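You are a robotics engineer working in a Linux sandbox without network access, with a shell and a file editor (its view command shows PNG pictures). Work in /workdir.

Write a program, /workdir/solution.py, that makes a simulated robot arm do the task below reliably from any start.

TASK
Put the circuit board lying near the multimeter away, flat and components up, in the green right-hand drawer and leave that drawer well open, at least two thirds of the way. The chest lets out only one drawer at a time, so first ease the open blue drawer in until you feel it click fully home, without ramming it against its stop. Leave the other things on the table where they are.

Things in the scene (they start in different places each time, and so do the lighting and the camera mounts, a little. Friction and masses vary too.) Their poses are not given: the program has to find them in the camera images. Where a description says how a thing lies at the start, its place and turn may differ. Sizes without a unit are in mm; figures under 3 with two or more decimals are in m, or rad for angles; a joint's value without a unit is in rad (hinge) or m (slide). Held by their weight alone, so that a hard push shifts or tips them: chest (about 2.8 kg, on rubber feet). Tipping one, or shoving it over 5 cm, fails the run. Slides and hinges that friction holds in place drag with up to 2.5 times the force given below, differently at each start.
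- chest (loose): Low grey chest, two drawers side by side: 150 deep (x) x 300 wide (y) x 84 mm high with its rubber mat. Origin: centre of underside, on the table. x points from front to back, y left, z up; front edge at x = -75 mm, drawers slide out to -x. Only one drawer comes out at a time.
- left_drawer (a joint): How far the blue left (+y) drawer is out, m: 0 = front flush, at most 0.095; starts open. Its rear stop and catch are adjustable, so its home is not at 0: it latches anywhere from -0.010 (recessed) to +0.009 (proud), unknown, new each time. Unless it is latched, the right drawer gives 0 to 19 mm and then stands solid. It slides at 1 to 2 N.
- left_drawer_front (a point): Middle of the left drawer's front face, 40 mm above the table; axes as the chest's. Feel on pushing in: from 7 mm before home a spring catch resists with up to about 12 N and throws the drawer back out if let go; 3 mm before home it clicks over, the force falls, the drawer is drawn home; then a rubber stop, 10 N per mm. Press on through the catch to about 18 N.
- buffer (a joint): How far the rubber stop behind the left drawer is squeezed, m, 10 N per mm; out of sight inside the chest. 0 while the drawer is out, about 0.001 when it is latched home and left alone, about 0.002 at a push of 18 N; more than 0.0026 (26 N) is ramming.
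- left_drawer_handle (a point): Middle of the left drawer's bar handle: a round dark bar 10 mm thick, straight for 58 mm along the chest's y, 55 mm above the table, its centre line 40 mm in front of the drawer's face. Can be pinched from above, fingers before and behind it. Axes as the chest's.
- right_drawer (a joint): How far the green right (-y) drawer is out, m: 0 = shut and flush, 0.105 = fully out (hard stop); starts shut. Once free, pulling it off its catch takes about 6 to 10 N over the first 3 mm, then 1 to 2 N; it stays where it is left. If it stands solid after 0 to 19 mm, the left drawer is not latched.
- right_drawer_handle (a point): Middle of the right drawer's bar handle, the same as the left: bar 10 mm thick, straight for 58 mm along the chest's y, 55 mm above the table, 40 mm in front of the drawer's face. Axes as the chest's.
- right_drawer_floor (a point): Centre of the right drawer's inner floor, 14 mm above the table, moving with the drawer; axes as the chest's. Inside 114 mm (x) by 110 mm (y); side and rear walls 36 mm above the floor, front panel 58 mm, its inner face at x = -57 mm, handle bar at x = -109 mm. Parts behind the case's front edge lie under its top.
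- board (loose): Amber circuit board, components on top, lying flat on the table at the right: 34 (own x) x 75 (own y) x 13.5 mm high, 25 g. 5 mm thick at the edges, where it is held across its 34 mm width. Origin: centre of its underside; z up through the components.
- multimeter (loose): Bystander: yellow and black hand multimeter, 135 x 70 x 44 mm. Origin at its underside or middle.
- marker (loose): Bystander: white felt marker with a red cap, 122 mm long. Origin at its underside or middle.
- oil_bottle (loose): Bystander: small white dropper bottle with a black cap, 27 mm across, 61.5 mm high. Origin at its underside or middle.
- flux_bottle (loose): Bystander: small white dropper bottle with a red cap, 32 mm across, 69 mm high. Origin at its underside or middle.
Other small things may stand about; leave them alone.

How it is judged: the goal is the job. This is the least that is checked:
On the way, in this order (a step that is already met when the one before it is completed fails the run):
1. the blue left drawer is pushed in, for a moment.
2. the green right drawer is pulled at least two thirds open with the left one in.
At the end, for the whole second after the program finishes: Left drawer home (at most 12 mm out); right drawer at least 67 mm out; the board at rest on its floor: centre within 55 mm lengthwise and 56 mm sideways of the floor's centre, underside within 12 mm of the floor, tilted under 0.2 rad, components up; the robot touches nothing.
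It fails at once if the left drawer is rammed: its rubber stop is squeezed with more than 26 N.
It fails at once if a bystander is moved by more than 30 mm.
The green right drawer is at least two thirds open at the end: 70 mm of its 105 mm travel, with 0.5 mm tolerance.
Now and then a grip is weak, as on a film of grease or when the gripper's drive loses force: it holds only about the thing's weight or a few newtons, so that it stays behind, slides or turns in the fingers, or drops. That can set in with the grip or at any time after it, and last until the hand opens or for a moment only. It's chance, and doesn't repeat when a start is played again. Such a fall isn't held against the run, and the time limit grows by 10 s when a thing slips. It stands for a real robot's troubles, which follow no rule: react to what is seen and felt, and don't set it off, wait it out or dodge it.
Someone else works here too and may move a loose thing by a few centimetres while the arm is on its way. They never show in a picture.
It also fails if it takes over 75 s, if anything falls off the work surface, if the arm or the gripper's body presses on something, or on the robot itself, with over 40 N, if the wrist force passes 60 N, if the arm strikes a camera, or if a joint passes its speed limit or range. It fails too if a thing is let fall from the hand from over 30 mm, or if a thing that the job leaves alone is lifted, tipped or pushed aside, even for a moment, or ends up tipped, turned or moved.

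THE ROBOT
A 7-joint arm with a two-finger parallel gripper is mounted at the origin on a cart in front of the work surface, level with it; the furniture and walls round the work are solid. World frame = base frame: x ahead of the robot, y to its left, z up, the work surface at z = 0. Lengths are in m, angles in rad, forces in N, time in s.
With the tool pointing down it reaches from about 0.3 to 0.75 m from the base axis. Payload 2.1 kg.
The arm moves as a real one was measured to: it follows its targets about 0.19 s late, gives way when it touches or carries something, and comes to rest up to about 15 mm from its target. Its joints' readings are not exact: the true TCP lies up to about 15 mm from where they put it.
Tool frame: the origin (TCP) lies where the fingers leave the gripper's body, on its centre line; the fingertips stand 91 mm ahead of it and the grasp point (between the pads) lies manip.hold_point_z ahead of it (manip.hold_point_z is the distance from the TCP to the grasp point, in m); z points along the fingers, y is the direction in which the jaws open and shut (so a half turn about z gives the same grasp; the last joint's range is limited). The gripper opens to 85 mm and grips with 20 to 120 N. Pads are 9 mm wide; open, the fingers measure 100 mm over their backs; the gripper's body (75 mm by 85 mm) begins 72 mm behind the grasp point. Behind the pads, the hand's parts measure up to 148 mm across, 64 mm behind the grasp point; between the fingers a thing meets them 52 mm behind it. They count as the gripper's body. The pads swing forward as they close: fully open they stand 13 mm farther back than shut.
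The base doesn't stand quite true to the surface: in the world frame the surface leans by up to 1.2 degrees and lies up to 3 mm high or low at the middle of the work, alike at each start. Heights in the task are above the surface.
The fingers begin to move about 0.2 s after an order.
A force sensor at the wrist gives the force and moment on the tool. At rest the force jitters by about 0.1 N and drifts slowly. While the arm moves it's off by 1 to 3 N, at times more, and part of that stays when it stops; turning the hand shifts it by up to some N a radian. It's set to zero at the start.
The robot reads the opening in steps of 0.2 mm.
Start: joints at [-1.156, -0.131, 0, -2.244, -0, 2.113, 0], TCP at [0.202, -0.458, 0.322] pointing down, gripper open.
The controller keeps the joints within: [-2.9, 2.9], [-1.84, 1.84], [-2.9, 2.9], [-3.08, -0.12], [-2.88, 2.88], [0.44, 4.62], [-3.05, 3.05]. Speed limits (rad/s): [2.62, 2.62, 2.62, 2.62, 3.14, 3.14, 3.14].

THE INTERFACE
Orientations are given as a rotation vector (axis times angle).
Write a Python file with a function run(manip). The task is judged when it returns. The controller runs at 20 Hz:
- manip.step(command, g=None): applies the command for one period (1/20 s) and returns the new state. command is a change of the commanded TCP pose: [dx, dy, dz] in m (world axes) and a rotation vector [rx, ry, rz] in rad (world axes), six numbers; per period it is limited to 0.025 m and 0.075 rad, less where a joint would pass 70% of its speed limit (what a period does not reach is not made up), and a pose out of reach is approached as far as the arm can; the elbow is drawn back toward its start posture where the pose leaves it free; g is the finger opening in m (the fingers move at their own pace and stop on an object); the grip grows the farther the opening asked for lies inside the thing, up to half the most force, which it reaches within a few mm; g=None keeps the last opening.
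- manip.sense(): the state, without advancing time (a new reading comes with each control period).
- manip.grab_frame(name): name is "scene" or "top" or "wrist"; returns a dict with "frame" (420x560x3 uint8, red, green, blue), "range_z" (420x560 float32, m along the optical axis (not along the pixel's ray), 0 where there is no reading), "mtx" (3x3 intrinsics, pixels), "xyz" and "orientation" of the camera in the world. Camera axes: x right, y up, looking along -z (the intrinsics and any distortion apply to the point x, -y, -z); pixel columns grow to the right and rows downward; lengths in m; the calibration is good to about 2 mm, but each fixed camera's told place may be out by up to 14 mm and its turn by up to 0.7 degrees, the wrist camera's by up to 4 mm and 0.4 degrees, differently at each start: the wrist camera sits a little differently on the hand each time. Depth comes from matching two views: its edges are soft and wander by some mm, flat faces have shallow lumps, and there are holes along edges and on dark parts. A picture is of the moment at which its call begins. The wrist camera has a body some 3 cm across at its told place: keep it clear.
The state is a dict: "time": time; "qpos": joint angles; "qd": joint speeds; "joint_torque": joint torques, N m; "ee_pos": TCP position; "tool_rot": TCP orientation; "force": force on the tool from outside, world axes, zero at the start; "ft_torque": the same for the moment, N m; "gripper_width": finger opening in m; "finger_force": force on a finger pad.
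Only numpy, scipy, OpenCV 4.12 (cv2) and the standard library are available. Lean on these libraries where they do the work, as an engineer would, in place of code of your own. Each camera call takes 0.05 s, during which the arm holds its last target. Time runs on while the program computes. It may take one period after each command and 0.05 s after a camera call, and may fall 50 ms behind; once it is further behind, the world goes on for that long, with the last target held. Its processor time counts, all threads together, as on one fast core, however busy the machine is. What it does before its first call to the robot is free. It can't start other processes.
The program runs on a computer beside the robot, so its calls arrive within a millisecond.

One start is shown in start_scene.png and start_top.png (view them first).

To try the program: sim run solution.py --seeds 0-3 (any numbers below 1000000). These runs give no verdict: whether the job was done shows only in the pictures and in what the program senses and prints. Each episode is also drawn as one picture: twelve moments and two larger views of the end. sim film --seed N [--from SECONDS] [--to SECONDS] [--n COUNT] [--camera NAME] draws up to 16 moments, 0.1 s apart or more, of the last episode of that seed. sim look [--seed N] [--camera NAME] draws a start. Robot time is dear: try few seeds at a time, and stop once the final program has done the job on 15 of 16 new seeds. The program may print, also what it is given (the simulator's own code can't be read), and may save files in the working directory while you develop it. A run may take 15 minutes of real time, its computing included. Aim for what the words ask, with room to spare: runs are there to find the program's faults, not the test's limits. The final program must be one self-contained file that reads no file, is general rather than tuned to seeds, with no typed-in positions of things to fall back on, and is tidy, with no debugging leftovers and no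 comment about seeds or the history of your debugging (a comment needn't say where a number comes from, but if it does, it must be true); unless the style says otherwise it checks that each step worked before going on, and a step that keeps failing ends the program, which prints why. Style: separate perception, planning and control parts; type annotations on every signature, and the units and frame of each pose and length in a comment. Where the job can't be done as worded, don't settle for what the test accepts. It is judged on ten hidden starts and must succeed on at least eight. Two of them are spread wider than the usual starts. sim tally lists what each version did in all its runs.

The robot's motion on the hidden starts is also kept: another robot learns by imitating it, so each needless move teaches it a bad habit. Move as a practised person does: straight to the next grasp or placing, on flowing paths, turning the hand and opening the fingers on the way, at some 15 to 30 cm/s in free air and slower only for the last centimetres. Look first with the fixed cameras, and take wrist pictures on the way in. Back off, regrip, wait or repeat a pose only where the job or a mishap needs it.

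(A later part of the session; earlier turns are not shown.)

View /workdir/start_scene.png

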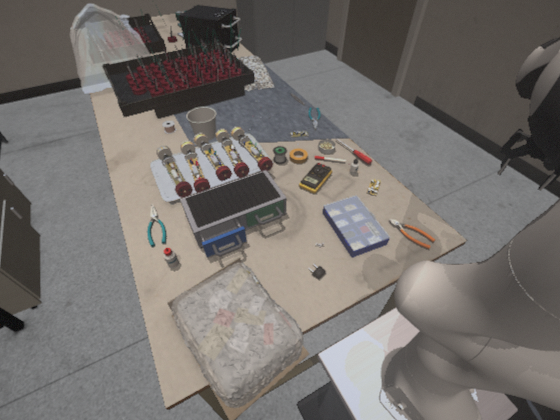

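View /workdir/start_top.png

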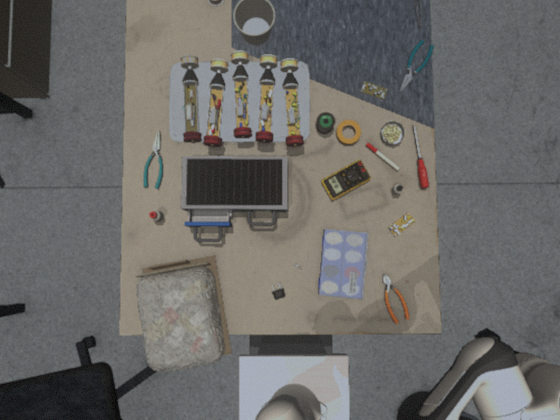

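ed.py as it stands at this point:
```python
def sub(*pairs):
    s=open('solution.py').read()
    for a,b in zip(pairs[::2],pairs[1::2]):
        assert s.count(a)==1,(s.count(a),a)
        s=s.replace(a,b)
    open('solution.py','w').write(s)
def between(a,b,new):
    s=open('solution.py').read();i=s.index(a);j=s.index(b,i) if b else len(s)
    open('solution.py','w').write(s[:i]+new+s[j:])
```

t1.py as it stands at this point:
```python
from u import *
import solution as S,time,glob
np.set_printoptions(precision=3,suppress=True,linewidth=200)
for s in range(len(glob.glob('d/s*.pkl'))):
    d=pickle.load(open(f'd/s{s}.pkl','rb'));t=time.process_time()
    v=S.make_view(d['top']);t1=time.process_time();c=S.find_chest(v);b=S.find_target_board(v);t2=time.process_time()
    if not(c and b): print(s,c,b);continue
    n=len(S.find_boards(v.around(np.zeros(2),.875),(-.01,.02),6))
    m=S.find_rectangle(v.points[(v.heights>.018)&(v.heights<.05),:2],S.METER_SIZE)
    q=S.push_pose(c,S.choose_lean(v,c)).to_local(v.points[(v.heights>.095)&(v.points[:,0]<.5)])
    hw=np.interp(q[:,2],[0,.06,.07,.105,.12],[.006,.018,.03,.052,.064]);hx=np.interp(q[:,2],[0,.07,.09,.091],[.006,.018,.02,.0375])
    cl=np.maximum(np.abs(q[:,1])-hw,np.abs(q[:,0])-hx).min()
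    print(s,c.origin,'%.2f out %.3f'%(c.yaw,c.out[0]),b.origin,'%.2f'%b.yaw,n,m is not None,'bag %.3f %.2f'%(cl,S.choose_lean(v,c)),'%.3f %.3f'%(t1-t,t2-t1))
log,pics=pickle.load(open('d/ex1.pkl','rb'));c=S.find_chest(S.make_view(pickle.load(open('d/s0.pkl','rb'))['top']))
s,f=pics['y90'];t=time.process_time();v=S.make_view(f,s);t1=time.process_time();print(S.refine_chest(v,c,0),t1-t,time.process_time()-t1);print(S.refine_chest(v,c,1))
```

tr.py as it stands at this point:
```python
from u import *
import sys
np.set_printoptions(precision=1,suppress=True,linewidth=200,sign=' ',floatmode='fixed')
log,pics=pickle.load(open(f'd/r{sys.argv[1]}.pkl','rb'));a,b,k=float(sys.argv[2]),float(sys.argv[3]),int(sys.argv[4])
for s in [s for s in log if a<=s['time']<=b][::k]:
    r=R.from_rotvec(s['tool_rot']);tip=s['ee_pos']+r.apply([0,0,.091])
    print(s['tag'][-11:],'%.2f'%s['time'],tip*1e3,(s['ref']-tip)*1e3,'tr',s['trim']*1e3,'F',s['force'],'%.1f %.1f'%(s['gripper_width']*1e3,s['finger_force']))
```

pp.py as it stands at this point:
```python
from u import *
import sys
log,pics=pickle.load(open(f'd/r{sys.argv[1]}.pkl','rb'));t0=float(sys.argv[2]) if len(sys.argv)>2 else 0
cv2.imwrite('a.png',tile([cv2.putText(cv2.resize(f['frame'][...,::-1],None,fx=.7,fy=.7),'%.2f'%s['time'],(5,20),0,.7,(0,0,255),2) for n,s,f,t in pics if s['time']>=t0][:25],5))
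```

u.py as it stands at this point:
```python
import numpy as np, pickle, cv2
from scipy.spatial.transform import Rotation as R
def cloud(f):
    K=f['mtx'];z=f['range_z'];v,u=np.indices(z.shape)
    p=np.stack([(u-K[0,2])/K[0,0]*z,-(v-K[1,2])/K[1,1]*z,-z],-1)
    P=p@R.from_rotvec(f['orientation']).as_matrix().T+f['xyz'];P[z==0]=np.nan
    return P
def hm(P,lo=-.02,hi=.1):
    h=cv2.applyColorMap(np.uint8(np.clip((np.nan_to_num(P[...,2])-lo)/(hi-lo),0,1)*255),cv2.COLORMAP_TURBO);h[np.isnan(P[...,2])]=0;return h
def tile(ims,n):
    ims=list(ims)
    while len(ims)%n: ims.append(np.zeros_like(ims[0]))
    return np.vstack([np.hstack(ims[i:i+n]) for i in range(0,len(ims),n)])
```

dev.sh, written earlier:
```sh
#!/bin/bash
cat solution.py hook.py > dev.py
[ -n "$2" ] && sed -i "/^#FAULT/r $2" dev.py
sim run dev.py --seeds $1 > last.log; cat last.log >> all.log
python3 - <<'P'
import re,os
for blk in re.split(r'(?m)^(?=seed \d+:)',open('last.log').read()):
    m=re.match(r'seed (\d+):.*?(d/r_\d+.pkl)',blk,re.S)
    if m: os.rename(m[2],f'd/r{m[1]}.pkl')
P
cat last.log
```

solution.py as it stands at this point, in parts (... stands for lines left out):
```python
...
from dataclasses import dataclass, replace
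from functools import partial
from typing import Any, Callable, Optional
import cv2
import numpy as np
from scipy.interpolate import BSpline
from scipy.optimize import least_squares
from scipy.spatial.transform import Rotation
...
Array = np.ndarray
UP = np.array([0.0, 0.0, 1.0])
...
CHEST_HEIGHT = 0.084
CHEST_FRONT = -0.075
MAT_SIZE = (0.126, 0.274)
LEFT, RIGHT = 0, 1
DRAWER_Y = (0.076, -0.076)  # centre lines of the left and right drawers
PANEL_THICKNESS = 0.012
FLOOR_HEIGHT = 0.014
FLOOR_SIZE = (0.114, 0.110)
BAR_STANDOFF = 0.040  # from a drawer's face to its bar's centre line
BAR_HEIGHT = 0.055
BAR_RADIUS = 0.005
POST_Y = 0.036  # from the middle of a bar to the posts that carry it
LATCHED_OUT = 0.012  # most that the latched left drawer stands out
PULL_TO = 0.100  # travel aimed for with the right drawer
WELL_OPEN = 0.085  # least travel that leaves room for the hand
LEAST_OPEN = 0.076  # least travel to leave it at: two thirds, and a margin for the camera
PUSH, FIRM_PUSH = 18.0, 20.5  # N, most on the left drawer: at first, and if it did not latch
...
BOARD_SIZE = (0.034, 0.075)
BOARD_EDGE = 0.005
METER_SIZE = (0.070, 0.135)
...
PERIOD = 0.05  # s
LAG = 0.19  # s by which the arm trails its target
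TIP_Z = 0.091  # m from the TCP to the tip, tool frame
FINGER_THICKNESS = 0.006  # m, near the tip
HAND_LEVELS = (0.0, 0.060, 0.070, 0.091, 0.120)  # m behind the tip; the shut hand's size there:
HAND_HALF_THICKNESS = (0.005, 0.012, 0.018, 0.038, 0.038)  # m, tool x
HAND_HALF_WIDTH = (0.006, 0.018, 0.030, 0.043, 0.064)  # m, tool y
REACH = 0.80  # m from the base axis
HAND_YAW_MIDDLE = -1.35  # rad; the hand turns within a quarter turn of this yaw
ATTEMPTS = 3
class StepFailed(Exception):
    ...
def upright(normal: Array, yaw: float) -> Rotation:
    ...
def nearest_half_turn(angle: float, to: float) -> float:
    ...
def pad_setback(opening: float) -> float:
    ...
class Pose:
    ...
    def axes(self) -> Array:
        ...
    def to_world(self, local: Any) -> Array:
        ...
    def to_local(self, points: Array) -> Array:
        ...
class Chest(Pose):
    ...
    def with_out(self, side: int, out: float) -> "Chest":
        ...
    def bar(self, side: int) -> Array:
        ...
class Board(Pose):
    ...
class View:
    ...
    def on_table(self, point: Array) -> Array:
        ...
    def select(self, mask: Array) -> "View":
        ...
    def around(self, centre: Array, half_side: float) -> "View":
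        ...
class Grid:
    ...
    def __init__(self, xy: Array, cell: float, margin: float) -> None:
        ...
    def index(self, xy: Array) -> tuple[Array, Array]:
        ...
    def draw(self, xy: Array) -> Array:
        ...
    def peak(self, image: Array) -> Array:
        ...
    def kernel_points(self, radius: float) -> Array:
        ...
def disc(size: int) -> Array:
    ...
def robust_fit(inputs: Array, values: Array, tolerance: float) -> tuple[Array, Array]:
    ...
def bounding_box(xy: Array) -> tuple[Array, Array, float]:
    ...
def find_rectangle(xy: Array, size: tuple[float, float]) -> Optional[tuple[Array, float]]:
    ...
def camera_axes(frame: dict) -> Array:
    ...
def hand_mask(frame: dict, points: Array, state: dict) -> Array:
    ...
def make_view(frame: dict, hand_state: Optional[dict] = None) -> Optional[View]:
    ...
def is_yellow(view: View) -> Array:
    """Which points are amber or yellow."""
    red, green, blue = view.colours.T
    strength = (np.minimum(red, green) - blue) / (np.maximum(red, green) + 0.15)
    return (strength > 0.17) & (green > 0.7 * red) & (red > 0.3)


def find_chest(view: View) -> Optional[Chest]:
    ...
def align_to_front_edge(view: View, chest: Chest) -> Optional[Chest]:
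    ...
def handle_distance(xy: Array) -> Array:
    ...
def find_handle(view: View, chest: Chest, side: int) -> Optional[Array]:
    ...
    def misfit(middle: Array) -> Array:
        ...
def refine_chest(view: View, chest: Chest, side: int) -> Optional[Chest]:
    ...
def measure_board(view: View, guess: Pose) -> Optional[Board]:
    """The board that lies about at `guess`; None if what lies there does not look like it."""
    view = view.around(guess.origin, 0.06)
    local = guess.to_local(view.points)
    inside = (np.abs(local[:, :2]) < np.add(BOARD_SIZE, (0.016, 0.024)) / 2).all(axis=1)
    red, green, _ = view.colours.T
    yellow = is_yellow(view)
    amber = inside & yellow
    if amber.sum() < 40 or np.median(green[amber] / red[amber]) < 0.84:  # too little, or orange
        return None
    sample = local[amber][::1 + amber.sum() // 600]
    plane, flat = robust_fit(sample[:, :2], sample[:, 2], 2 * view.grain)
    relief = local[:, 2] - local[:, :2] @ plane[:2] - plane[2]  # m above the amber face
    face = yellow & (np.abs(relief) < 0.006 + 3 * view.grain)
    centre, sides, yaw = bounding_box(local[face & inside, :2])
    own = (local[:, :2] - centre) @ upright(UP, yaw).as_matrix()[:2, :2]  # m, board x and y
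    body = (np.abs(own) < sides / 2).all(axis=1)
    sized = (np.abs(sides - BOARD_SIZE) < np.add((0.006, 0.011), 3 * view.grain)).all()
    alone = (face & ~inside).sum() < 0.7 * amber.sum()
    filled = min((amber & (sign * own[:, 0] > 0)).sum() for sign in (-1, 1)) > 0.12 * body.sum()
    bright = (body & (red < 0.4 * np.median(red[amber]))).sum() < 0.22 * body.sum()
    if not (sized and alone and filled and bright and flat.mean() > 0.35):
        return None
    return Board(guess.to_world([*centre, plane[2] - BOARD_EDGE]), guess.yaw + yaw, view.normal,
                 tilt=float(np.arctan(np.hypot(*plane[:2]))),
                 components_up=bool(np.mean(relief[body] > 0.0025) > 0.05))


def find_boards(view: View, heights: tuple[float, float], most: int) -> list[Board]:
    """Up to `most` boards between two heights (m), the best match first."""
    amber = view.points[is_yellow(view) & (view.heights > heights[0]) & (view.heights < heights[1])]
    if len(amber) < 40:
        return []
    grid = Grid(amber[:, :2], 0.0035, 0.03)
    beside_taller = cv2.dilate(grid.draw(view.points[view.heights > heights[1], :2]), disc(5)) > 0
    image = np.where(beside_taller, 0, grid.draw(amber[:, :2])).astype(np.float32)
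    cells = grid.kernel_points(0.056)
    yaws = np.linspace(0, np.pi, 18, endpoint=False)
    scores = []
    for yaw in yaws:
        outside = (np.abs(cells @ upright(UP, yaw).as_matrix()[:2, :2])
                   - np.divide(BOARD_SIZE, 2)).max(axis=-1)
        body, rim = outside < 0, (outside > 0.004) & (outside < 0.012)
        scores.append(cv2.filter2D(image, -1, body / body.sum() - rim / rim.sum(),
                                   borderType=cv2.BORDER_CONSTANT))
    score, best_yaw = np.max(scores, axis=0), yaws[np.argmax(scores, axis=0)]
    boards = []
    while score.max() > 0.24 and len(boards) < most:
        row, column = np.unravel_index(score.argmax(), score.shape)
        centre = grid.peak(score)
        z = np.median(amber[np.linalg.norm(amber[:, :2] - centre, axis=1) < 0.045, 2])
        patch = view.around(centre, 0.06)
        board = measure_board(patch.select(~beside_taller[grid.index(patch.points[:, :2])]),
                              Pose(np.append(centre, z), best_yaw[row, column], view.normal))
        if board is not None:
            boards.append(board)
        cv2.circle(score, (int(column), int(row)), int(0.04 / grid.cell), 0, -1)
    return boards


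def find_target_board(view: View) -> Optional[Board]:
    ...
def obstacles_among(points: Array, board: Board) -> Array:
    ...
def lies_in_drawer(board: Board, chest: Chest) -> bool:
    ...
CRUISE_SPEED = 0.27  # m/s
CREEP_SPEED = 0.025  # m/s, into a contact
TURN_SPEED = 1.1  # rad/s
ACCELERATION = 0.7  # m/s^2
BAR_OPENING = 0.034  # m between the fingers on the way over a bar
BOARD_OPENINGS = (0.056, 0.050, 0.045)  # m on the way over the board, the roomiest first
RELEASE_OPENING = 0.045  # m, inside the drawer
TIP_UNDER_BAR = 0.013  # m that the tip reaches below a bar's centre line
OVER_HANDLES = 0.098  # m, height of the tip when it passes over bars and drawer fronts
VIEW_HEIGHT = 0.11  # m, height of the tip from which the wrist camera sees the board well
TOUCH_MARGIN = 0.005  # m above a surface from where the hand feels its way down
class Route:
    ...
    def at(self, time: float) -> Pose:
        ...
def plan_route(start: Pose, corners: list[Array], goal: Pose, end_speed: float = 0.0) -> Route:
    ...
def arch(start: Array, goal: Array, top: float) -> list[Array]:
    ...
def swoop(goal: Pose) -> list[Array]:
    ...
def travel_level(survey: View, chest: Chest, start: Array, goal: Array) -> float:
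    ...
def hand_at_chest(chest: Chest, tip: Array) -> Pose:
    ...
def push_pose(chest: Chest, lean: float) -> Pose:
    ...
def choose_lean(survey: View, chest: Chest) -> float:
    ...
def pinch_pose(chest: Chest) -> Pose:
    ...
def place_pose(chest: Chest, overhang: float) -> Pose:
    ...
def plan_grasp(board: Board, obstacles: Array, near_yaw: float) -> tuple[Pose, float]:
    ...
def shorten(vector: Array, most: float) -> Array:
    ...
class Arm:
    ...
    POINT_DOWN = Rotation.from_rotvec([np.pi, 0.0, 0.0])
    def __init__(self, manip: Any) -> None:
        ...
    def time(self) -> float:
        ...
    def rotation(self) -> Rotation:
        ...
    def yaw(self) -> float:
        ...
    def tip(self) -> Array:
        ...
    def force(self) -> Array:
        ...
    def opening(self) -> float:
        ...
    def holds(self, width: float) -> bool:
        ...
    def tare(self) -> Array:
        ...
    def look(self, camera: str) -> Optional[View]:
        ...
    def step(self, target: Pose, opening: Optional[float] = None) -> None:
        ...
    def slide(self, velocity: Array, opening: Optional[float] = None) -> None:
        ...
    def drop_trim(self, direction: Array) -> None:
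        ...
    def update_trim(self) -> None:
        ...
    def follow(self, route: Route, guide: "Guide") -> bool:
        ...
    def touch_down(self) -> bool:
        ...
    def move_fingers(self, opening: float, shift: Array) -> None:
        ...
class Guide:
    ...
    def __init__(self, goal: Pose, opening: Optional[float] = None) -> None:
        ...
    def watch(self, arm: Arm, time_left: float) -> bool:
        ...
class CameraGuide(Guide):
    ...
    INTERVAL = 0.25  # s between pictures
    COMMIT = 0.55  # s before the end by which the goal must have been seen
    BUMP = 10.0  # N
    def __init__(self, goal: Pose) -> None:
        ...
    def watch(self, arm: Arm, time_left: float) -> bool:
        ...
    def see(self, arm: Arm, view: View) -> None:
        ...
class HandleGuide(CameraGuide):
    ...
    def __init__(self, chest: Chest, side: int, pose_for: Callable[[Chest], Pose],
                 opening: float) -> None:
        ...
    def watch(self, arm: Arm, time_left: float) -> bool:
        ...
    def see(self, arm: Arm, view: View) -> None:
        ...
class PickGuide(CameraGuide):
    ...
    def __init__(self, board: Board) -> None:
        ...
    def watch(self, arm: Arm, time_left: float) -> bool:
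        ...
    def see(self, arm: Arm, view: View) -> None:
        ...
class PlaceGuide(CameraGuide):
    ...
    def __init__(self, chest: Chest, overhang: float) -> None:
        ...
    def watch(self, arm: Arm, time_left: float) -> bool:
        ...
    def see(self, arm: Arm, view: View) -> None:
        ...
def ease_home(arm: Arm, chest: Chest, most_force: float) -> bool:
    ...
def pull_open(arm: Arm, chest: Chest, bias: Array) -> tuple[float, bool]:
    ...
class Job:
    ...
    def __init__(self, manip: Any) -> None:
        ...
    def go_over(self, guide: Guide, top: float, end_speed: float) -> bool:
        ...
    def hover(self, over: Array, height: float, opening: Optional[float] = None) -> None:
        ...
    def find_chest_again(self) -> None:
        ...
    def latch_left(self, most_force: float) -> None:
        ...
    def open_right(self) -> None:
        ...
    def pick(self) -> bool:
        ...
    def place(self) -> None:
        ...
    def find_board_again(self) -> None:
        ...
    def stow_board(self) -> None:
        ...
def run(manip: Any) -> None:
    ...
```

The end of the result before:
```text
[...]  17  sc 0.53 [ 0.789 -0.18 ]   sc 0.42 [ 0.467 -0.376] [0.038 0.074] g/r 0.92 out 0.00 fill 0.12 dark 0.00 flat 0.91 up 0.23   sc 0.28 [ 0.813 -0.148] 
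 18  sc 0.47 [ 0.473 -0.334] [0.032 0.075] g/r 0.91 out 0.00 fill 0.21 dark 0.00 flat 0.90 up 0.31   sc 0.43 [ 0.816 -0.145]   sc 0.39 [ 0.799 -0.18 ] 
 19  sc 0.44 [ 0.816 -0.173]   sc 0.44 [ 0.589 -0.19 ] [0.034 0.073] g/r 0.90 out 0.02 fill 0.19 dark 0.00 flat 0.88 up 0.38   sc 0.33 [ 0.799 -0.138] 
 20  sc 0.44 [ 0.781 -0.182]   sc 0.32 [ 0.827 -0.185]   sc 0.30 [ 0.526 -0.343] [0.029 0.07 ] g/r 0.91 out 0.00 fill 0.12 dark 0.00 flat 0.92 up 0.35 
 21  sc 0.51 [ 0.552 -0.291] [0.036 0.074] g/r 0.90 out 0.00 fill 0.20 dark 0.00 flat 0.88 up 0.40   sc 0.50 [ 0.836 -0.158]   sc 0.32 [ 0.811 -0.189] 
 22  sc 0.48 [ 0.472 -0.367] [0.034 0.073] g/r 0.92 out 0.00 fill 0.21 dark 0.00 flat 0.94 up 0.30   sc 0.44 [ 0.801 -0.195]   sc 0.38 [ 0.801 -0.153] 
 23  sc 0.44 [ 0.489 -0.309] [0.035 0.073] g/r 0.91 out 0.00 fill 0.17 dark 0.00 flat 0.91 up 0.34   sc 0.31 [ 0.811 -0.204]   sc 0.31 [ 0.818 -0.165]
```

```bash
cd /workdir; python3 - <<'E'
from ed import *
sub('> 0.12 * body','> 0.07 * body','score.max() > 0.24','score.max() > 0.22','green) + 0.15)','green) + 0.06)','(strength > 0.17)','(strength > 0.18)')
E
python3 t1.py | head -24 | grep -vc ' 1 True'; ./dev.sh 0; python3 tr.py 0 6.3 30 3; python3 pp.py 0
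```

View /workdir/a.png

```text
0
seed 0: ran (21.1 s)
  peaks (forces smoothed over 0.04 s; joint_speed as a share of its limit): {'wrist_N': 16.49, 'joint_speed': 0.29}
  printed:
    Done: the board lies in the open green drawer.
    0.05-0.05    find_chest [0.6949 0.0852 0.001 ] yaw -0.002 out 0.0692 0.0000 n [0.0114 0.003 ]
    0.05-0.05    find_boards [[ 0.5117 -0.3196  0.0032] yaw 2.492 tilt 0.10 up True]
    2.45-2.45    refine_chest [0.6823 0.0702 0.0057] yaw -0.010 out 0.0613 0.0000 n [0.008  0.0172]
    2.70-2.70    refine_chest [0.6823 0.0712 0.0073] yaw -0.012 out 0.0614 0.0000 n [0.0054 0.0174]
    2.95-2.95    refine_chest [0.6821 0.0733 0.0088] yaw -0.011 out 0.0611 0.0000 n [0.0028 0.0154]
    3.20-3.20    refine_chest [0.6822 0.0761 0.0092] yaw -0.006 out 0.0610 0.0000 n [0.0018 0.0137]
    0.05-3.55 follow:HandleGuide True w 0 ff 0
    3.55-6.45 ease_home True w -0 ff 7.2
    7.60-7.60    refine_chest None
    7.85-7.85    refine_chest [0.6831 0.0771 0.0096] yaw -0.008 out 0.0000 0.0009 n [0.0023 0.012 ]
    8.10-8.10    refine_chest [0.6838 0.0759 0.0086] yaw -0.011 out 0.0000 0.0005 n [0.0033 0.0135]
    8.35-8.35    refine_chest [0.6839 0.0752 0.0075] yaw -0.009 out 0.0000 0.0004 n [0.0052 0.0135]
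    6.45-9.20 follow:HandleGuide True w 0.034 ff 0
    9.20-9.60 move_fingers None w 0.0062 ff 47
    9.60-11.25 pull_open [0.09986 False] w 0.0054 ff 60.5
    11.25-11.60 move_fingers None w 0.0262 ff 0
    12.95-12.95    find_boards []
    13.20-13.20    find_boards []
    13.45-13.45    find_boards [[ 0.5056 -0.3278  0.0095] yaw 2.498 tilt 0.04 up True]
    13.70-13.70    find_boards [[ 0.5062 -0.3281  0.0092] yaw 2.499 tilt 0.01 up True]
    13.95-13.95    find_boards [[ 0.5072 -0.3277  0.0096] yaw 2.499 tilt 0.04 up True]
    11.60-14.15 follow:PickGuide True w 0.0559 ff 0
    14.15-14.80 touch_down True w 0.0559 ff 4.2
    14.80-15.25 move_fingers None w 0.0299 ff 60.1
    16.65-16.65    refine_chest [0.6814 0.0723 0.0036] yaw -0.009 out 0.0000 0.0999 n [0.0115 0.0153]
    16.90-16.90    refine_chest [0.6856 0.0709 0.0046] yaw -0.018 out 0.0000 0.1036 n [0.0099 0.0157]
    17.15-17.15    refine_chest [0.6845 0.0735 0.0061] yaw -0.011 out 0.0000 0.1034 n [0.0071 0.0157]
    15.25-17.85 follow:PlaceGuide True w 0.0299 ff 60.1
    17.85-18.40 touch_down True w 0.0299 ff 60.4
    18.40-18.70 move_fingers None w 0.0431 ff 3.3
    18.70-19.65 follow:Guide True w 0.045 ff 0
    19.70-19.70    find_boards [[ 0.5603 -0.0005  0.0232] yaw 0.002 tilt 0.00 up True]
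    19.70-19.70    refine_chest [0.6847 0.0769 0.0078] yaw -0.004 out 0.0000 0.1035 n [0.0041 0.0138]
    19.70-19.70    lies_in_drawer True
    d/r_48437358.pkl
seed 0 drawn, picture: /workdir/pics/film_29_0.png
1 run
ease_home 6.30 [ 563.2  146.8   50.5] [28.5 -1.7 -0.1] tr [ 7.0  4.3 -2.1] F [-11.3  -0.5   5.8] -0.0 6.6
ease_home 6.45 [ 563.4  146.8   50.6] [31.4 -1.7 -0.2] tr [ 7.0  4.3 -2.1] F [-12.3  -0.3   6.4] -0.0 7.2
HandleGuide 6.60 [ 563.4  146.7   50.6] [30.4 -1.4 -0.2] tr [ 0.0  4.3 -2.1] F [-12.4  -0.7   7.1] -0.0 7.4
HandleGuide 6.75 [ 563.2  146.8   50.4] [ 8.0 -0.6  0.1] tr [ 0.0  4.3 -2.1] F [-10.3  -1.6  10.0] -0.0 6.6
HandleGuide 6.90 [ 561.7  147.0   50.1] [-6.6 -0.2  0.5] tr [ 0.0  4.3 -2.1] F [-1.5 -1.8  4.4] -0.0 1.7
HandleGuide 7.05 [ 559.2  148.5   45.8] [-6.8 -1.6 10.3] tr [ 0.0  4.3 -2.1] F [ 1.8 -1.3  0.0] 0.0 0.0
HandleGuide 7.20 [ 554.9  149.2   44.3] [-2.5 -2.4 33.2] tr [-0.7  3.8 -0.1] F [ 1.3 -0.6 -1.4] 0.0 0.0
HandleGuide 7.35 [ 558.4  150.3   58.6] [-5.6 -8.1 40.6] tr [-1.9  2.7  3.5] F [ 2.9 -0.5 -0.4] 0.0 0.0
HandleGuide 7.50 [ 560.4  146.4   85.4] [ -5.9 -20.4  21.7] tr [-4.8  1.7  8.2] F [ 1.7  0.0  0.4] 6.0 0.0
HandleGuide 7.70 [ 560.1  127.0  111.9] [ -1.2 -46.0  -4.6] tr [-7.0  1.3  8.4] F [ 1.6  0.9  0.3] 33.7 0.0
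HandleGuide 7.90 [ 559.6   79.5  113.3] [  4.2 -48.2  -6.0] tr [-7.1  0.7  6.4] F [ 1.9  0.1  0.9] 34.0 0.0
HandleGuide 8.05 [ 560.0   37.7  110.1] [  5.8 -27.0  -6.8] tr [-6.4  1.0  5.5] F [ 1.7 -0.8 -1.4] 34.0 0.0
HandleGuide 8.25 [ 559.1    2.8  107.8] [  8.2  -0.8 -27.2] tr [-4.1  3.9  4.3] F [ 2.0 -2.6  0.7] 34.0 0.0
HandleGuide 8.45 [558.9  -0.2  90.1] [  8.9   1.6 -28.2] tr [-0.7  5.9  0.4] F [ 0.9 -1.0  0.4] 34.0 0.0
HandleGuide 8.60 [ 559.9    1.4   70.7] [  8.1  -0.5 -12.1] tr [ 3.7  6.0 -4.7] F [ 2.3 -1.3 -0.9] 34.0 0.0
HandleGuide 8.75 [ 560.4    1.9   54.9] [ 7.8 -1.1  3.6] tr [ 8.7  5.4 -4.7] F [ 2.3 -0.5 -0.9] 34.0 0.0
HandleGuide 8.90 [ 564.6    2.2   51.0] [ 3.5 -1.4  7.5] tr [ 12.3   4.6   1.1] F [ 1.6 -1.1 -1.1] 34.0 0.0
HandleGuide 9.05 [ 572.3    2.6   55.5] [-4.2 -1.8 -0.9] tr [ 11.1   3.5   4.8] F [ 1.4 -1.4  0.0] 34.0 0.0
HandleGuide 9.20 [ 575.3    2.6   57.7] [-7.2 -1.8 -6.6] tr [ 6.0  2.4  4.4] F [ 1.6 -0.9 -0.4] 34.0 0.0
ove_fingers 9.35 [ 574.3    1.6   56.6] [-6.1 -0.8 -5.5] tr [ 4.3  2.0  3.6] F [ 2.3 -0.8 -0.2] 34.0 0.0
ove_fingers 9.50 [ 572.3    0.6   55.2] [-4.2  0.2 -4.1] tr [ 4.3  2.0  3.6] F [ 1.6 -0.9 -0.5] 20.5 0.0
pull_open 9.65 [ 569.5    0.4   54.9] [-2.6  0.4 -3.8] tr [ 4.3  2.0  3.6] F [ 0.5 -0.9  2.2] 5.4 60.6
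pull_open 9.80 [ 569.4    0.4   54.8] [-10.0   0.5  -3.6] tr [ 4.3  2.0  3.6] F [ 1.6 -0.6  2.2] 5.4 60.5
pull_open 9.95 [ 569.2    0.5   54.7] [-17.4   0.5  -3.5] tr [ 4.3  2.0  3.6] F [ 3.7 -0.6  2.4] 5.4 60.5
pull_open 10.10 [ 569.1    0.6   54.6] [-24.7   0.5  -3.4] tr [ 4.3  2.0  3.6] F [ 6.9 -0.4  1.1] 5.4 60.4
pull_open 10.25 [ 568.9    0.7   54.6] [-32.0   0.4  -3.3] tr [ 4.3  2.0  3.6] F [ 8.8 -0.1  0.4] 5.4 60.3
pull_open 10.40 [ 562.8    0.7   54.5] [-33.4   0.4  -3.2] tr [ 4.3  2.0  3.6] F [ 2.8 -0.3  4.7] 5.4 60.8
pull_open 10.55 [ 549.6    0.6   54.6] [-35.2   0.7  -3.2] tr [ 4.3  2.0  3.6] F [ 4.8 -1.3  2.8] 5.4 60.5
pull_open 10.70 [ 536.3    0.6   54.5] [-42.9   0.9  -3.0] tr [ 4.3  2.0  3.6] F [ 5.9 -1.8  3.8] 5.4 60.6
pull_open 10.85 [ 519.2    0.6   54.4] [-44.3   1.0  -2.8] tr [ 4.3  2.0  3.6] F [ 4.5 -2.3  2.1] 5.4 60.6
pull_open 11.00 [ 500.0    0.6   54.4] [-38.1   1.2  -2.7] tr [ 4.3  2.0  3.6] F [ 4.9 -2.0  1.7] 5.4 60.5
pull_open 11.15 [ 483.0    0.5   54.3] [-28.9   1.3  -2.6] tr [ 4.3  2.0  3.6] F [ 3.5 -1.9  1.2] 5.4 60.5
ove_fingers 11.30 [ 470.8    0.5   54.3] [-12.3   1.3  -2.7] tr [ 0.0  2.1  3.7] F [ 3.2 -2.6  1.8] 5.4 60.4
ove_fingers 11.45 [ 464.9    0.4   54.4] [ 2.2  1.2 -2.8] tr [ 0.0  2.1  3.7] F [ 2.5 -2.1  0.2] 5.4 60.4
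ove_fingers 11.60 [ 464.8    0.5   54.3] [ 5.2  1.2 -2.7] tr [ 0.0  2.1  3.7] F [ 1.8 -0.7 -0.2] 26.2 0.0
w:PickGuide 11.75 [ 464.8    0.5   54.3] [ 5.2  1.2  5.2] tr [ 0.0  2.1  3.7] F [ 2.1 -1.0 -0.1] 34.0 0.0
w:PickGuide 11.90 [ 466.6    0.5   55.9] [  3.3   1.2  26.4] tr [ 0.0  2.1  3.7] F [ 2.3 -1.1 -1.1] 34.0 0.0
w:PickGuide 12.05 [ 469.6    0.4   67.6] [ 1.1 -4.1 32.7] tr [ 0.0  2.1  3.7] F [ 1.8 -0.5 -1.9] 34.0 0.0
w:PickGuide 12.20 [472.9  -1.5  88.5] [  0.5 -23.9  22.4] tr [ 0.0  2.1  3.7] F [ 2.2 -0.6  1.0] 34.0 0.0
w:PickGuide 12.35 [475.2 -16.4 105.9] [  3.2 -46.9   7.3] tr [-0.3  2.0  4.1] F [ 2.6  1.5 -0.0] 34.0 0.0
w:PickGuide 12.50 [477.3 -51.3 114.0] [  6.4 -52.2  -0.7] tr [-0.6  1.7  4.3] F [ 1.8  1.2 -0.4] 34.0 0.0
w:PickGuide 12.65 [477.9 -95.0 117.7] [ 11.0 -48.7  -4.5] tr [-0.2  1.8  3.8] F [ 2.3 -1.0  0.6] 34.0 0.0
w:PickGuide 12.80 [ 480.2 -136.2  119.0] [ 13.9 -47.7  -5.8] tr [ 0.4  2.1  3.3] F [ 1.6 -1.2  0.1] 34.0 0.0
w:PickGuide 13.00 [ 485.9 -187.7  118.7] [ 15.1 -49.7  -5.5] tr [ 1.2  2.4  2.7] F [ 3.5 -4.3  0.3] 34.0 0.0
w:PickGuide 13.15 [ 490.9 -222.2  118.0] [ 15.3 -54.7  -5.3] tr [ 2.2  2.1  2.2] F [ 4.4 -2.5 -0.4] 34.0 0.0
w:PickGuide 13.35 [ 497.9 -273.1  117.0] [ 12.5 -36.4 -19.4] tr [ 3.8  1.0  1.3] F [ 4.8 -3.4  0.9] 55.9 0.0
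w:PickGuide 13.55 [ 502.8 -308.6  102.2] [  6.3 -14.5 -37.5] tr [ 6.1 -0.1 -0.3] F [ 3.5 -3.4  0.7] 55.9 0.0
w:PickGuide 13.75 [ 502.3 -320.7   68.1] [  4.4  -5.9 -32.1] tr [ 8.1 -0.4 -2.0] F [ 3.4 -3.2 -0.2] 55.9 0.0
w:PickGuide 13.90 [ 502.4 -323.0   41.6] [  3.8  -4.7 -18.7] tr [10.2 -1.7 -3.1] F [ 2.8 -4.0 -0.5] 55.9 0.0
w:PickGuide 14.10 [ 504.6 -325.0   18.4] [ 2.3 -2.8 -6.1] tr [11.5 -3.5 -1.1] F [ 3.3 -2.8  0.3] 55.9 0.0
touch_down 14.25 [ 507.2 -326.9   11.4] [-0.2 -0.9 -3.1] tr [11.6 -4.3  0.8] F [ 3.8 -3.3 -0.6] 55.9 0.0
touch_down 14.40 [ 509.0 -328.3    9.3] [-2.1  0.4 -4.8] tr [11.6 -4.3  0.8] F [ 4.0 -3.7 -0.4] 55.9 0.0
touch_down 14.55 [ 509.7 -328.3    7.6] [-2.8  0.5 -6.8] tr [11.6 -4.3  0.8] F [ 3.7 -3.3 -0.1] 55.9 0.0
touch_down 14.70 [ 510.0 -327.8    4.4] [-3.2 -0.1 -7.3] tr [11.6 -4.3  0.8] F [ 3.8 -3.3 -0.3] 55.9 0.0
ove_fingers 14.85 [ 510.3 -327.9    3.9] [-3.5 -0.1  0.7] tr [11.6 -4.3  0.8] F [-1.1 -0.7  7.7] 55.9 4.0
ove_fingers 15.00 [ 510.4 -327.9    4.0] [-3.7 -0.0  2.8] tr [11.6 -4.3  0.8] F [-0.1 -1.6  3.9] 55.9 2.1
ove_fingers 15.15 [ 514.8 -330.0    6.9] [-8.0  2.1  0.7] tr [11.6 -4.3  0.8] F [ 3.8 -3.8  0.8] 35.1 0.4
:PlaceGuide 15.30 [ 516.4 -330.2    7.7] [-9.6  2.3  0.7] tr [11.6 -4.3  0.8] F [ 3.8 -3.5 -0.5] 29.9 60.1
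:PlaceGuide 15.45 [ 516.6 -329.9    7.7] [-9.8  2.0 13.9] tr [11.6 -4.3  0.8] F [ 3.6 -3.0  0.4] 29.9 60.3
:PlaceGuide 15.60 [ 517.9 -330.9   10.7] [-11.2   3.0  39.7] tr [11.6 -4.3  0.8] F [ 4.1 -3.9 -1.3] 29.9 60.1
:PlaceGuide 15.75 [ 520.3 -332.2   28.9] [-13.0   7.5  51.6] tr [11.6 -4.3  0.8] F [ 4.9 -3.7 -1.7] 29.9 60.1
:PlaceGuide 15.90 [ 523.6 -331.4   61.3] [-13.7  22.1  36.7] tr [11.6 -4.3  0.8] F [ 4.5 -3.8 -0.4] 29.9 60.1
:PlaceGuide 16.05 [ 528.0 -321.8   89.4] [-12.9  43.3  15.9] tr [ 6.8 -2.7  3.1] F [ 3.9 -5.2  0.7] 29.9 60.1
:PlaceGuide 16.20 [ 532.3 -296.6  103.0] [-10.7  58.0   2.5] tr [ 3.7 -1.3  3.1] F [ 3.5 -5.2 -0.4] 29.9 60.1
:PlaceGuide 16.35 [ 534.9 -253.1  103.9] [-6.6 54.5  1.6] tr [ 2.3 -0.7  3.1] F [ 3.9 -4.0 -0.4] 29.9 60.1
:PlaceGuide 16.50 [ 537.9 -206.1  102.3] [-2.9 47.4  3.2] tr [ 1.3 -0.9  3.3] F [ 3.5 -2.0 -0.0] 29.9 60.1
:PlaceGuide 16.70 [ 543.4 -150.0  102.4] [-0.0 44.8  2.5] tr [ 0.6 -1.5  3.7] F [ 2.3  0.3 -0.7] 29.9 60.1
:PlaceGuide 16.85 [ 546.4 -114.7  103.0] [  2.3  49.6   0.2] tr [ 0.1 -1.9  3.9] F [ 3.1 -2.7  0.2] 29.9 60.1
:PlaceGuide 17.05 [551.6 -62.1 102.2] [ 5.5 44.6 -5.0] tr [-0.3 -2.0  4.0] F [ 3.1 -2.6  0.1] 29.9 60.1
:PlaceGuide 17.25 [555.1 -14.7 100.4] [  5.2  16.1 -24.1] tr [-0.2 -2.1  3.8] F [ 1.6  0.3  0.6] 29.9 60.1
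:PlaceGuide 17.40 [ 556.0    1.4   89.9] [  4.3   1.2 -35.0] tr [ 1.2 -3.0  0.9] F [ 1.2  0.2  0.3] 29.9 60.1
:PlaceGuide 17.55 [ 555.7    3.9   67.4] [  4.5  -1.2 -26.7] tr [ 2.9 -3.7 -2.4] F [ 1.8  0.7 -1.6] 29.9 60.1
:PlaceGuide 17.70 [ 555.6    0.5   44.1] [  4.6   2.3 -12.5] tr [ 5.3 -3.4 -4.2] F [ 0.8 -0.9 -0.9] 29.9 60.1
:PlaceGuide 17.85 [555.2  -1.2  28.0] [ 5.0  3.9 -0.9] tr [ 8.0 -1.0 -1.4] F [ 2.1 -0.5 -1.6] 29.9 60.1
touch_down 18.00 [ 556.5    1.1   22.5] [ 3.7  1.6  0.8] tr [ 9.0 -0.1  0.1] F [ 1.5 -0.4 -0.8] 29.9 60.1
touch_down 18.15 [ 559.2    3.7   23.3] [ 1.0 -1.1 -3.7] tr [ 9.0 -0.1  0.1] F [ 1.8 -0.6 -0.4] 29.9 60.1
touch_down 18.30 [ 559.8    3.8   22.2] [ 0.3 -1.2 -6.3] tr [ 9.0 -0.1  0.1] F [ 2.4 -0.9 -0.2] 29.9 60.1
ove_fingers 18.45 [ 560.6    3.4   21.3] [-0.5 -0.8 -0.0] tr [ 9.0 -0.1  0.1] F [ 1.0 -0.5  2.4] 29.9 60.5
ove_fingers 18.60 [ 561.2    2.8   21.6] [-1.0 -0.2 -0.3] tr [ 9.0 -0.1  0.1] F [ 1.4 -0.5  0.3] 29.9 60.2
ollow:Guide 18.75 [ 556.6    2.1   21.0] [ 3.6  0.5  1.2] tr [ 9.0 -0.1  0.1] F [-5.5 -0.8  4.8] 44.9 1.4
ollow:Guide 18.90 [ 556.6    1.9   21.1] [  3.5   0.6  14.2] tr [ 9.0 -0.1  0.1] F [-5.1 -0.6  2.7] 44.9 1.3
ollow:Guide 19.05 [ 560.3    1.6   24.7] [-0.3  0.9 38.5] tr [ 9.0 -0.1  0.1] F [ 1.4 -1.1 -1.2] 45.0 0.0
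ollow:Guide 19.20 [ 568.7    0.3   42.6] [-9.1  2.2 43.9] tr [ 9.0 -0.1  0.1] F [ 1.4 -1.0 -0.0] 45.0 0.0
ollow:Guide 19.35 [572.6  -0.9  70.0] [-13.5   3.3  31.5] tr [ 9.0 -0.1  0.1] F [ 2.1 -1.5 -1.3] 45.0 0.0
ollow:Guide 19.50 [572.3  -1.1  92.5] [-13.7   3.3  18.6] tr [ 2.7  1.6  3.9] F [ 2.0 -0.6  0.4] 45.0 0.0
ollow:Guide 19.65 [ 569.3    0.1  106.9] [-11.0   2.1   9.3] tr [-4.5  3.4  5.9] F [ 2.0 -0.2  0.3] 45.0 0.0
```

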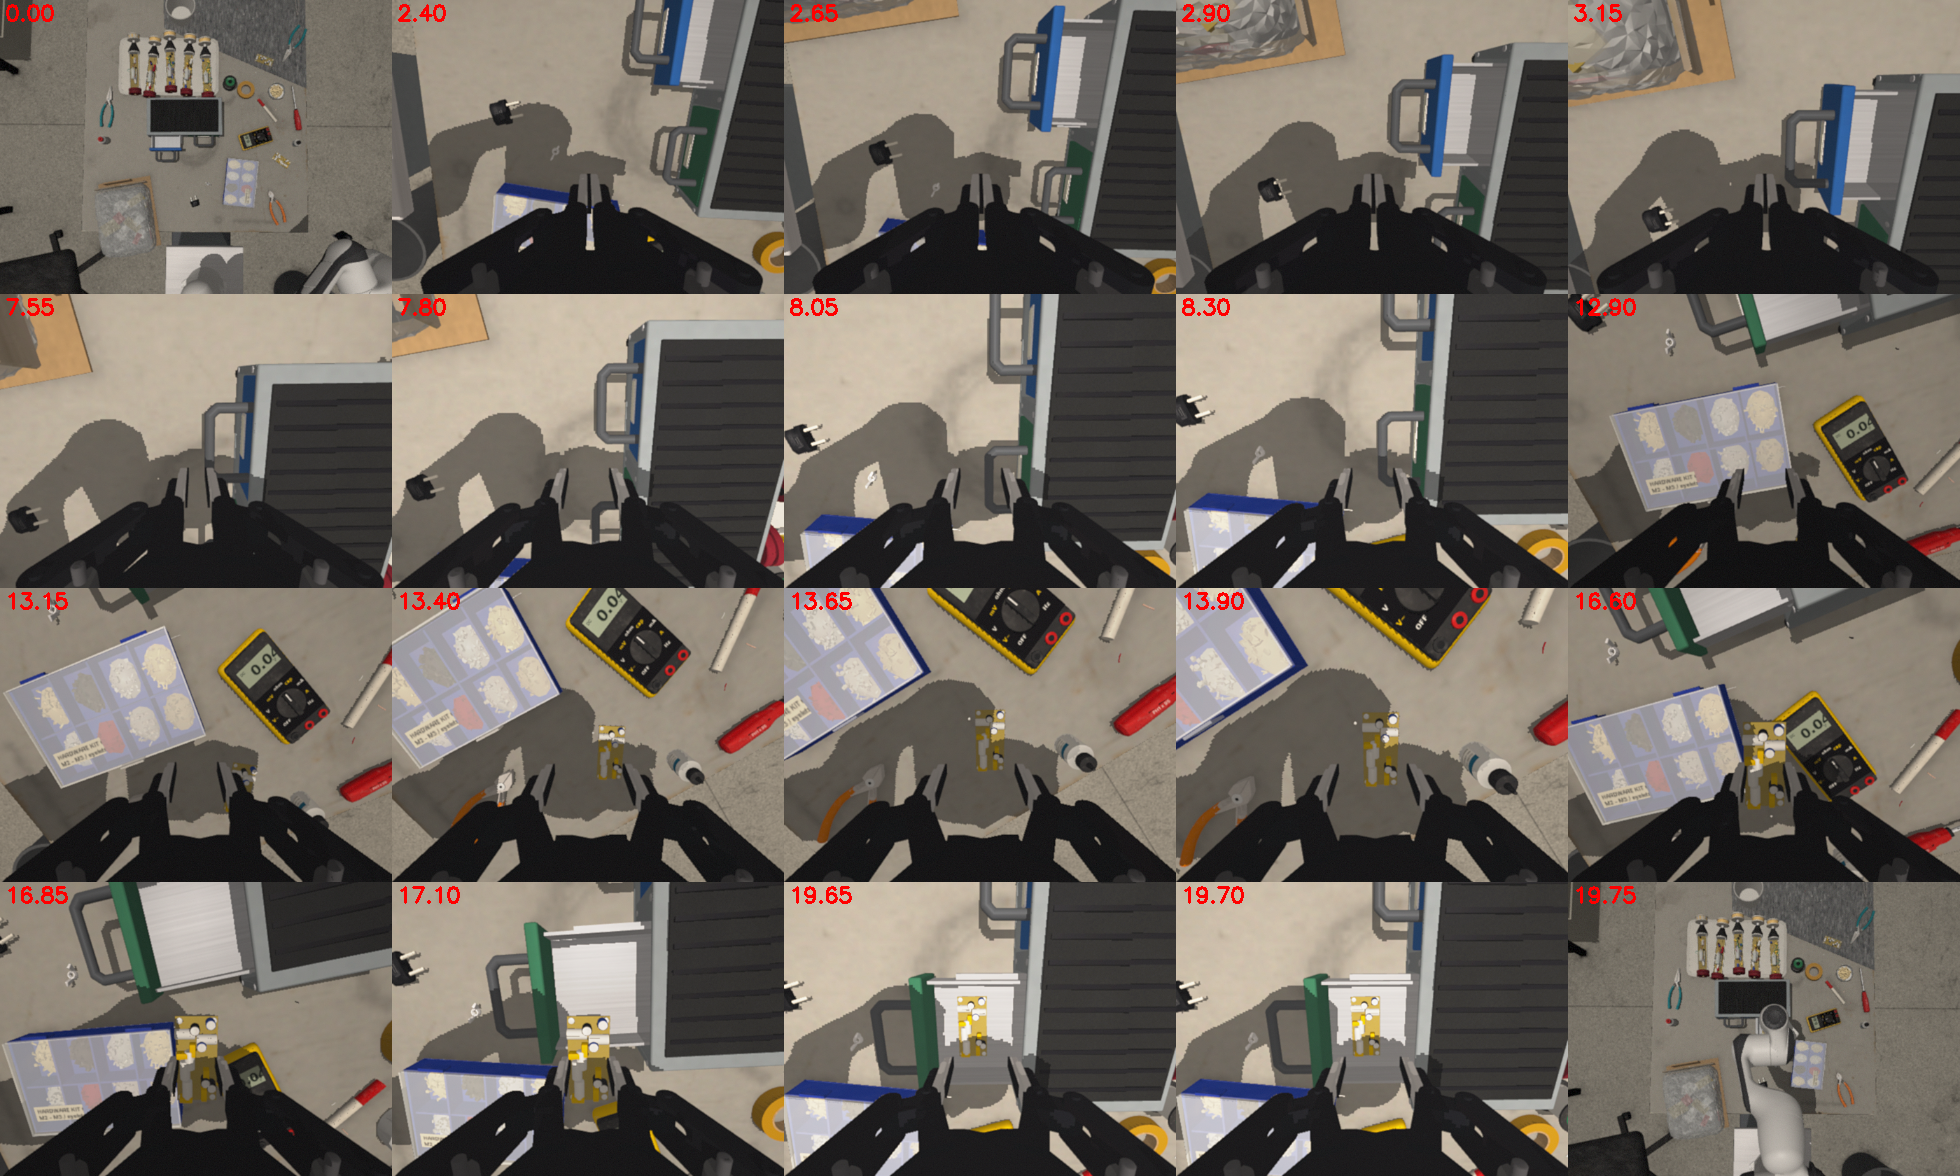

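```bash
cd /workdir; cat > idn.py <<'E'
from u import *
import sys
np.set_printoptions(precision=4,suppress=True,linewidth=200)
DH=[(0,.333,0),(0,0,-1),(0,.316,1),(.0825,0,1),(-.0825,.384,-1),(0,0,1),(.088,0,1)]
def fk(q):
    Rm=np.eye(3);p=np.zeros(3);Z=[];O=[]
    for (a,d,al),t in zip(DH,q):
        p=p+Rm[:,0]*a;Rm=Rm@R.from_euler('XZ',[al*np.pi/2,t]).as_matrix();p=p+Rm[:,2]*d;Z.append(Rm[:,2]);O.append(p)
    return np.array(Z),np.array(O),Rm
A=[];Y=[]
for sd in sys.argv[1:]:
    log,pics=pickle.load(open(f'd/r{sd}.pkl','rb'))
    s0=pics[0][1];p=s0['ee_pos'].copy();r=R.from_rotvec(s0['tool_rot'])
    T=np.array([s['time'] for s in log]);QD=np.array([s['qd'] for s in log]);QDD=np.gradient(QD,T,axis=0)
    for i,s in enumerate(log):
        p=p+s['c'][:3];r=R.from_rotvec(s['c'][3:])*r
        Z,O,Rm=fk(s['qpos']);J=np.vstack([np.cross(Z,s['ee_pos']-O).T,Z.T])
        if i%150==0: print('tcp in flange',(s['ee_pos']-O[-1])@Rm)
        e=np.r_[p-s['ee_pos'],(r*R.from_rotvec(s['tool_rot']).inv()).as_rotvec()]
        J6=np.delete(J,2,1);eq=np.insert(np.linalg.solve(J6,e),2,0)
        if s['tag'].startswith('follow') and (s['finger_force']<.1 or 'Place' in s['tag']):
            A.append(np.r_[QD[i],QDD[i]]);Y.append(eq)
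            if i%4==0 and len(sys.argv)==2: print('%.2f'%s['time'],np.round(eq*1e3).astype(int),np.round(QD[i]*1e3).astype(int),'%.3f'%s['qpos'][2])
A=np.array(A);Y=np.array(Y)
for j in range(7):
    m=np.abs(A[:,j])>.01;X=np.c_[A[m,j],np.sign(A[m,j]),A[m,7+j],np.ones(m.sum())]
    c=np.linalg.lstsq(X,Y[m,j],rcond=None)[0];print(j+1,m.sum(),c,np.std(X@c-Y[m,j]))
E
python3 idn.py 0
```

```text
tcp in flange [-0.     -0.      0.2078]
0.10 [ 12 -13   0 -18   0   7  13] [-1  1  0  2  0 -1 -1] -0.000
0.30 [ 45 -49   0 -60   2  19  52] [ 39  -6  66 -66   0   1  67] 0.006
0.50 [  88 -101    0 -119   11   39  104] [ 173 -179  208 -271   10   36  381] 0.032
0.70 [  96 -107    0 -123   21   44  122] [ 273 -302  301 -381   97   72  571] 0.085
0.90 [  98  -96    0 -107   27   41  133] [ 287 -297  297 -351  141   70  626] 0.145
1.10 [107 -72   0 -83  28  40 150] [ 304 -228  298 -272  161   75  680] 0.204
1.30 [116 -44   0 -56  24  38 165] [ 330 -119  310 -168  158   85  750] 0.265
1.50 [120 -15   0 -31  18  38 177] [339  -4 315 -62 127  96 809] 0.328
1.70 [120  24   0  -3   8  41 186] [331  27 314   1  76  98 843] 0.391
1.90 [115  72   0  37  -8  36 193] [323 150 302  39   1 157 872] 0.452
2.10 [106 108   0  70 -38  32 199] [299 308 276 203   0 124 852] 0.511
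2.30 [ 99 128   0  85 -72  31 202] [ 311  419  214  300 -216   94  890] 0.561
2.55 [ 87  93   0  52 -69  32 173] [ 302  406  105  258 -248   65  714] 0.601
2.80 [ 78  98   0  26 -80  64 156] [ 349  290   40   77 -268  150  647] 0.618
3.05 [  4 109   0  12 -93  86  88] [ 254  340  -76    1 -285  261  401] 0.617
3.30 [ -7  76   0   8 -75  66  58] [ 156  337 -238    1 -198  264  105] 0.561
3.50 [  7  34   0   4 -50  42  48] [ 214  209 -238    0  -85  193   44] 0.510
7.10 [  2 -54   0 -44  24  16 -17] [  54  -40  -39 -152   21  130    0] 0.118
7.30 [  -2 -110    0  -36   43  -57  -43] [  18 -217  -17    0   69  -87  -21] 0.112
7.50 [-31 -92   0 -47  39 -43 -71] [   0 -374  -80   -4   92 -311 -158] 0.106
7.75 [ -91  -41    0  -55   33    9 -125] [-154 -166 -177 -149   66  -17 -397] 0.071
tcp in flange [-0.      0.      0.2078]
8.00 [ -70  -16    0  -22   32   12 -106] [-302    0 -198  -42   67    0 -527] 0.020
8.25 [ -3  44   0  -8  29  62 -40] [-104   45  -42  -34   32   59 -180] -0.011
8.50 [  4  64   0  12  29  64 -32] [  5 270  13   1   4 255  -1] -0.011
8.70 [  1  39   0  36  33  20 -38] [  1 211  -1  23  13 159 -24] -0.010
8.90 [ -2  10   0  39  34  -9 -41] [  1  56   0 114  16   0 -28] -0.010
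9.10 [ -5   5   0   9  33   0 -42] [ -2  -2  -1  54  15  -1 -23] -0.010
11.70 [  2  -3   0   9  29  -3 -33] [ 0  1  0  0  0 -2 -2] -0.010
11.90 [  2 -70   0  11  30 -76 -34] [  1 -46   1  45   0 -53   0] -0.010
12.10 [-20 -81   0   9  28 -86 -53] [  -5 -285    1  102    0 -363  -11] -0.010
12.30 [-88 -25   0  22  28 -50 -84] [-138 -212 -114   76    0 -248 -169] -0.016
12.50 [-111   29    0   51   32  -33  -45] [-312   19 -268  125    0  -92 -141] -0.057
12.70 [-93  73   0  91  40 -37  13] [-321  176 -238  257   74  -81   -1] -0.110
12.90 [-81  96   0 121  39 -46  53] [-285  309 -184  393  111 -109  205] -0.152
13.15 [-83 117   0 154  45 -59  16] [-271  386 -140  528  135 -171  173] -0.190
13.40 [-39 127   0 117  51 -13 -31] [-287  438  -15  479  102  -56    0] -0.212
13.65 [ -8 109   0  44  52  61 -52] [-122  444   49  169   58  166  -70] -0.211
13.90 [ -3  69   0  38  51  46 -51] [-88 335 103  54  19 261 -22] -0.190
14.15 [ -5  30   0  30  45  22 -49] [-75 142  74  64  -1 109  -7] -0.169
15.35 [ -2  -3   0   7  -1  -7 -16] [-36  -1  42   1 -25   0   0] -0.108
15.55 [ -4 -59   0   0 -14 -57  -3] [-23 -37  20  12 -38  -7   0] -0.102
tcp in flange [-0.     -0.      0.2078]
15.75 [   1 -107    0  -13  -23  -94   14] [ -12 -309    2   74  -58 -369    0] -0.099
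15.95 [ 33 -85   0 -43 -21 -48  41] [   0 -382   78    1  -65 -351   82] -0.094
16.15 [  76  -95    0 -120  -25   17   34] [ 130 -302  169 -250  -99  -56  144] -0.067
16.35 [  85  -82    0 -112  -22   37  -14] [ 270 -225  241 -344 -100    0   13] -0.025
16.55 [ 78 -67   0 -86 -16  41 -64] [ 256 -166  249 -251 -120   69  -43] 0.024
16.80 [ 86 -44   0 -55 -15  32 -63] [ 207  -89  216 -123  -85   27 -277] 0.080
17.05 [ 81 -12   0 -25 -17  36  10] [287   2 182 -23 -69  30   0] 0.132
17.30 [ 18  50   0 -16 -35  82  37] [215  80  19 -64 -81 195 166] 0.159
17.50 [ -7  71   0  -1 -42  83  32] [ 44 305 -48 -59 -92 351  56] 0.158
17.70 [  1  49   0  16 -40  49  40] [ 47 288 -98  -1 -49 269  12] 0.141
19.10 [  5 -85   0   8  22 -83  -7] [   9 -131   -9  111    1 -137    1] 0.079
19.30 [  5 -79   0  -4  30 -76 -15] [  15 -341   -4   69   30 -364    0] 0.078
19.50 [  5 -62   0 -20  32 -52 -19] [  27 -240  -15   -1   35 -239    1] 0.076
1 173 [ 0.3067 -0.0059  0.0401 -0.0004] 0.02108183718985747
2 184 [ 0.2084  0.023   0.0226 -0.0058] 0.011676129230121533
3 173 [0. 0. 0. 0.] 0.0
4 166 [ 0.287   0.007   0.0185 -0.0089] 0.013126528377217292
5 165 [0.1794 0.0179 0.0023 0.0008] 0.014101460795919028
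6 172 [0.1489 0.022  0.0186 0.0019] 0.008267663230612711
7 151 [ 0.1891  0.0277  0.0113 -0.0062] 0.011887114103336316
```

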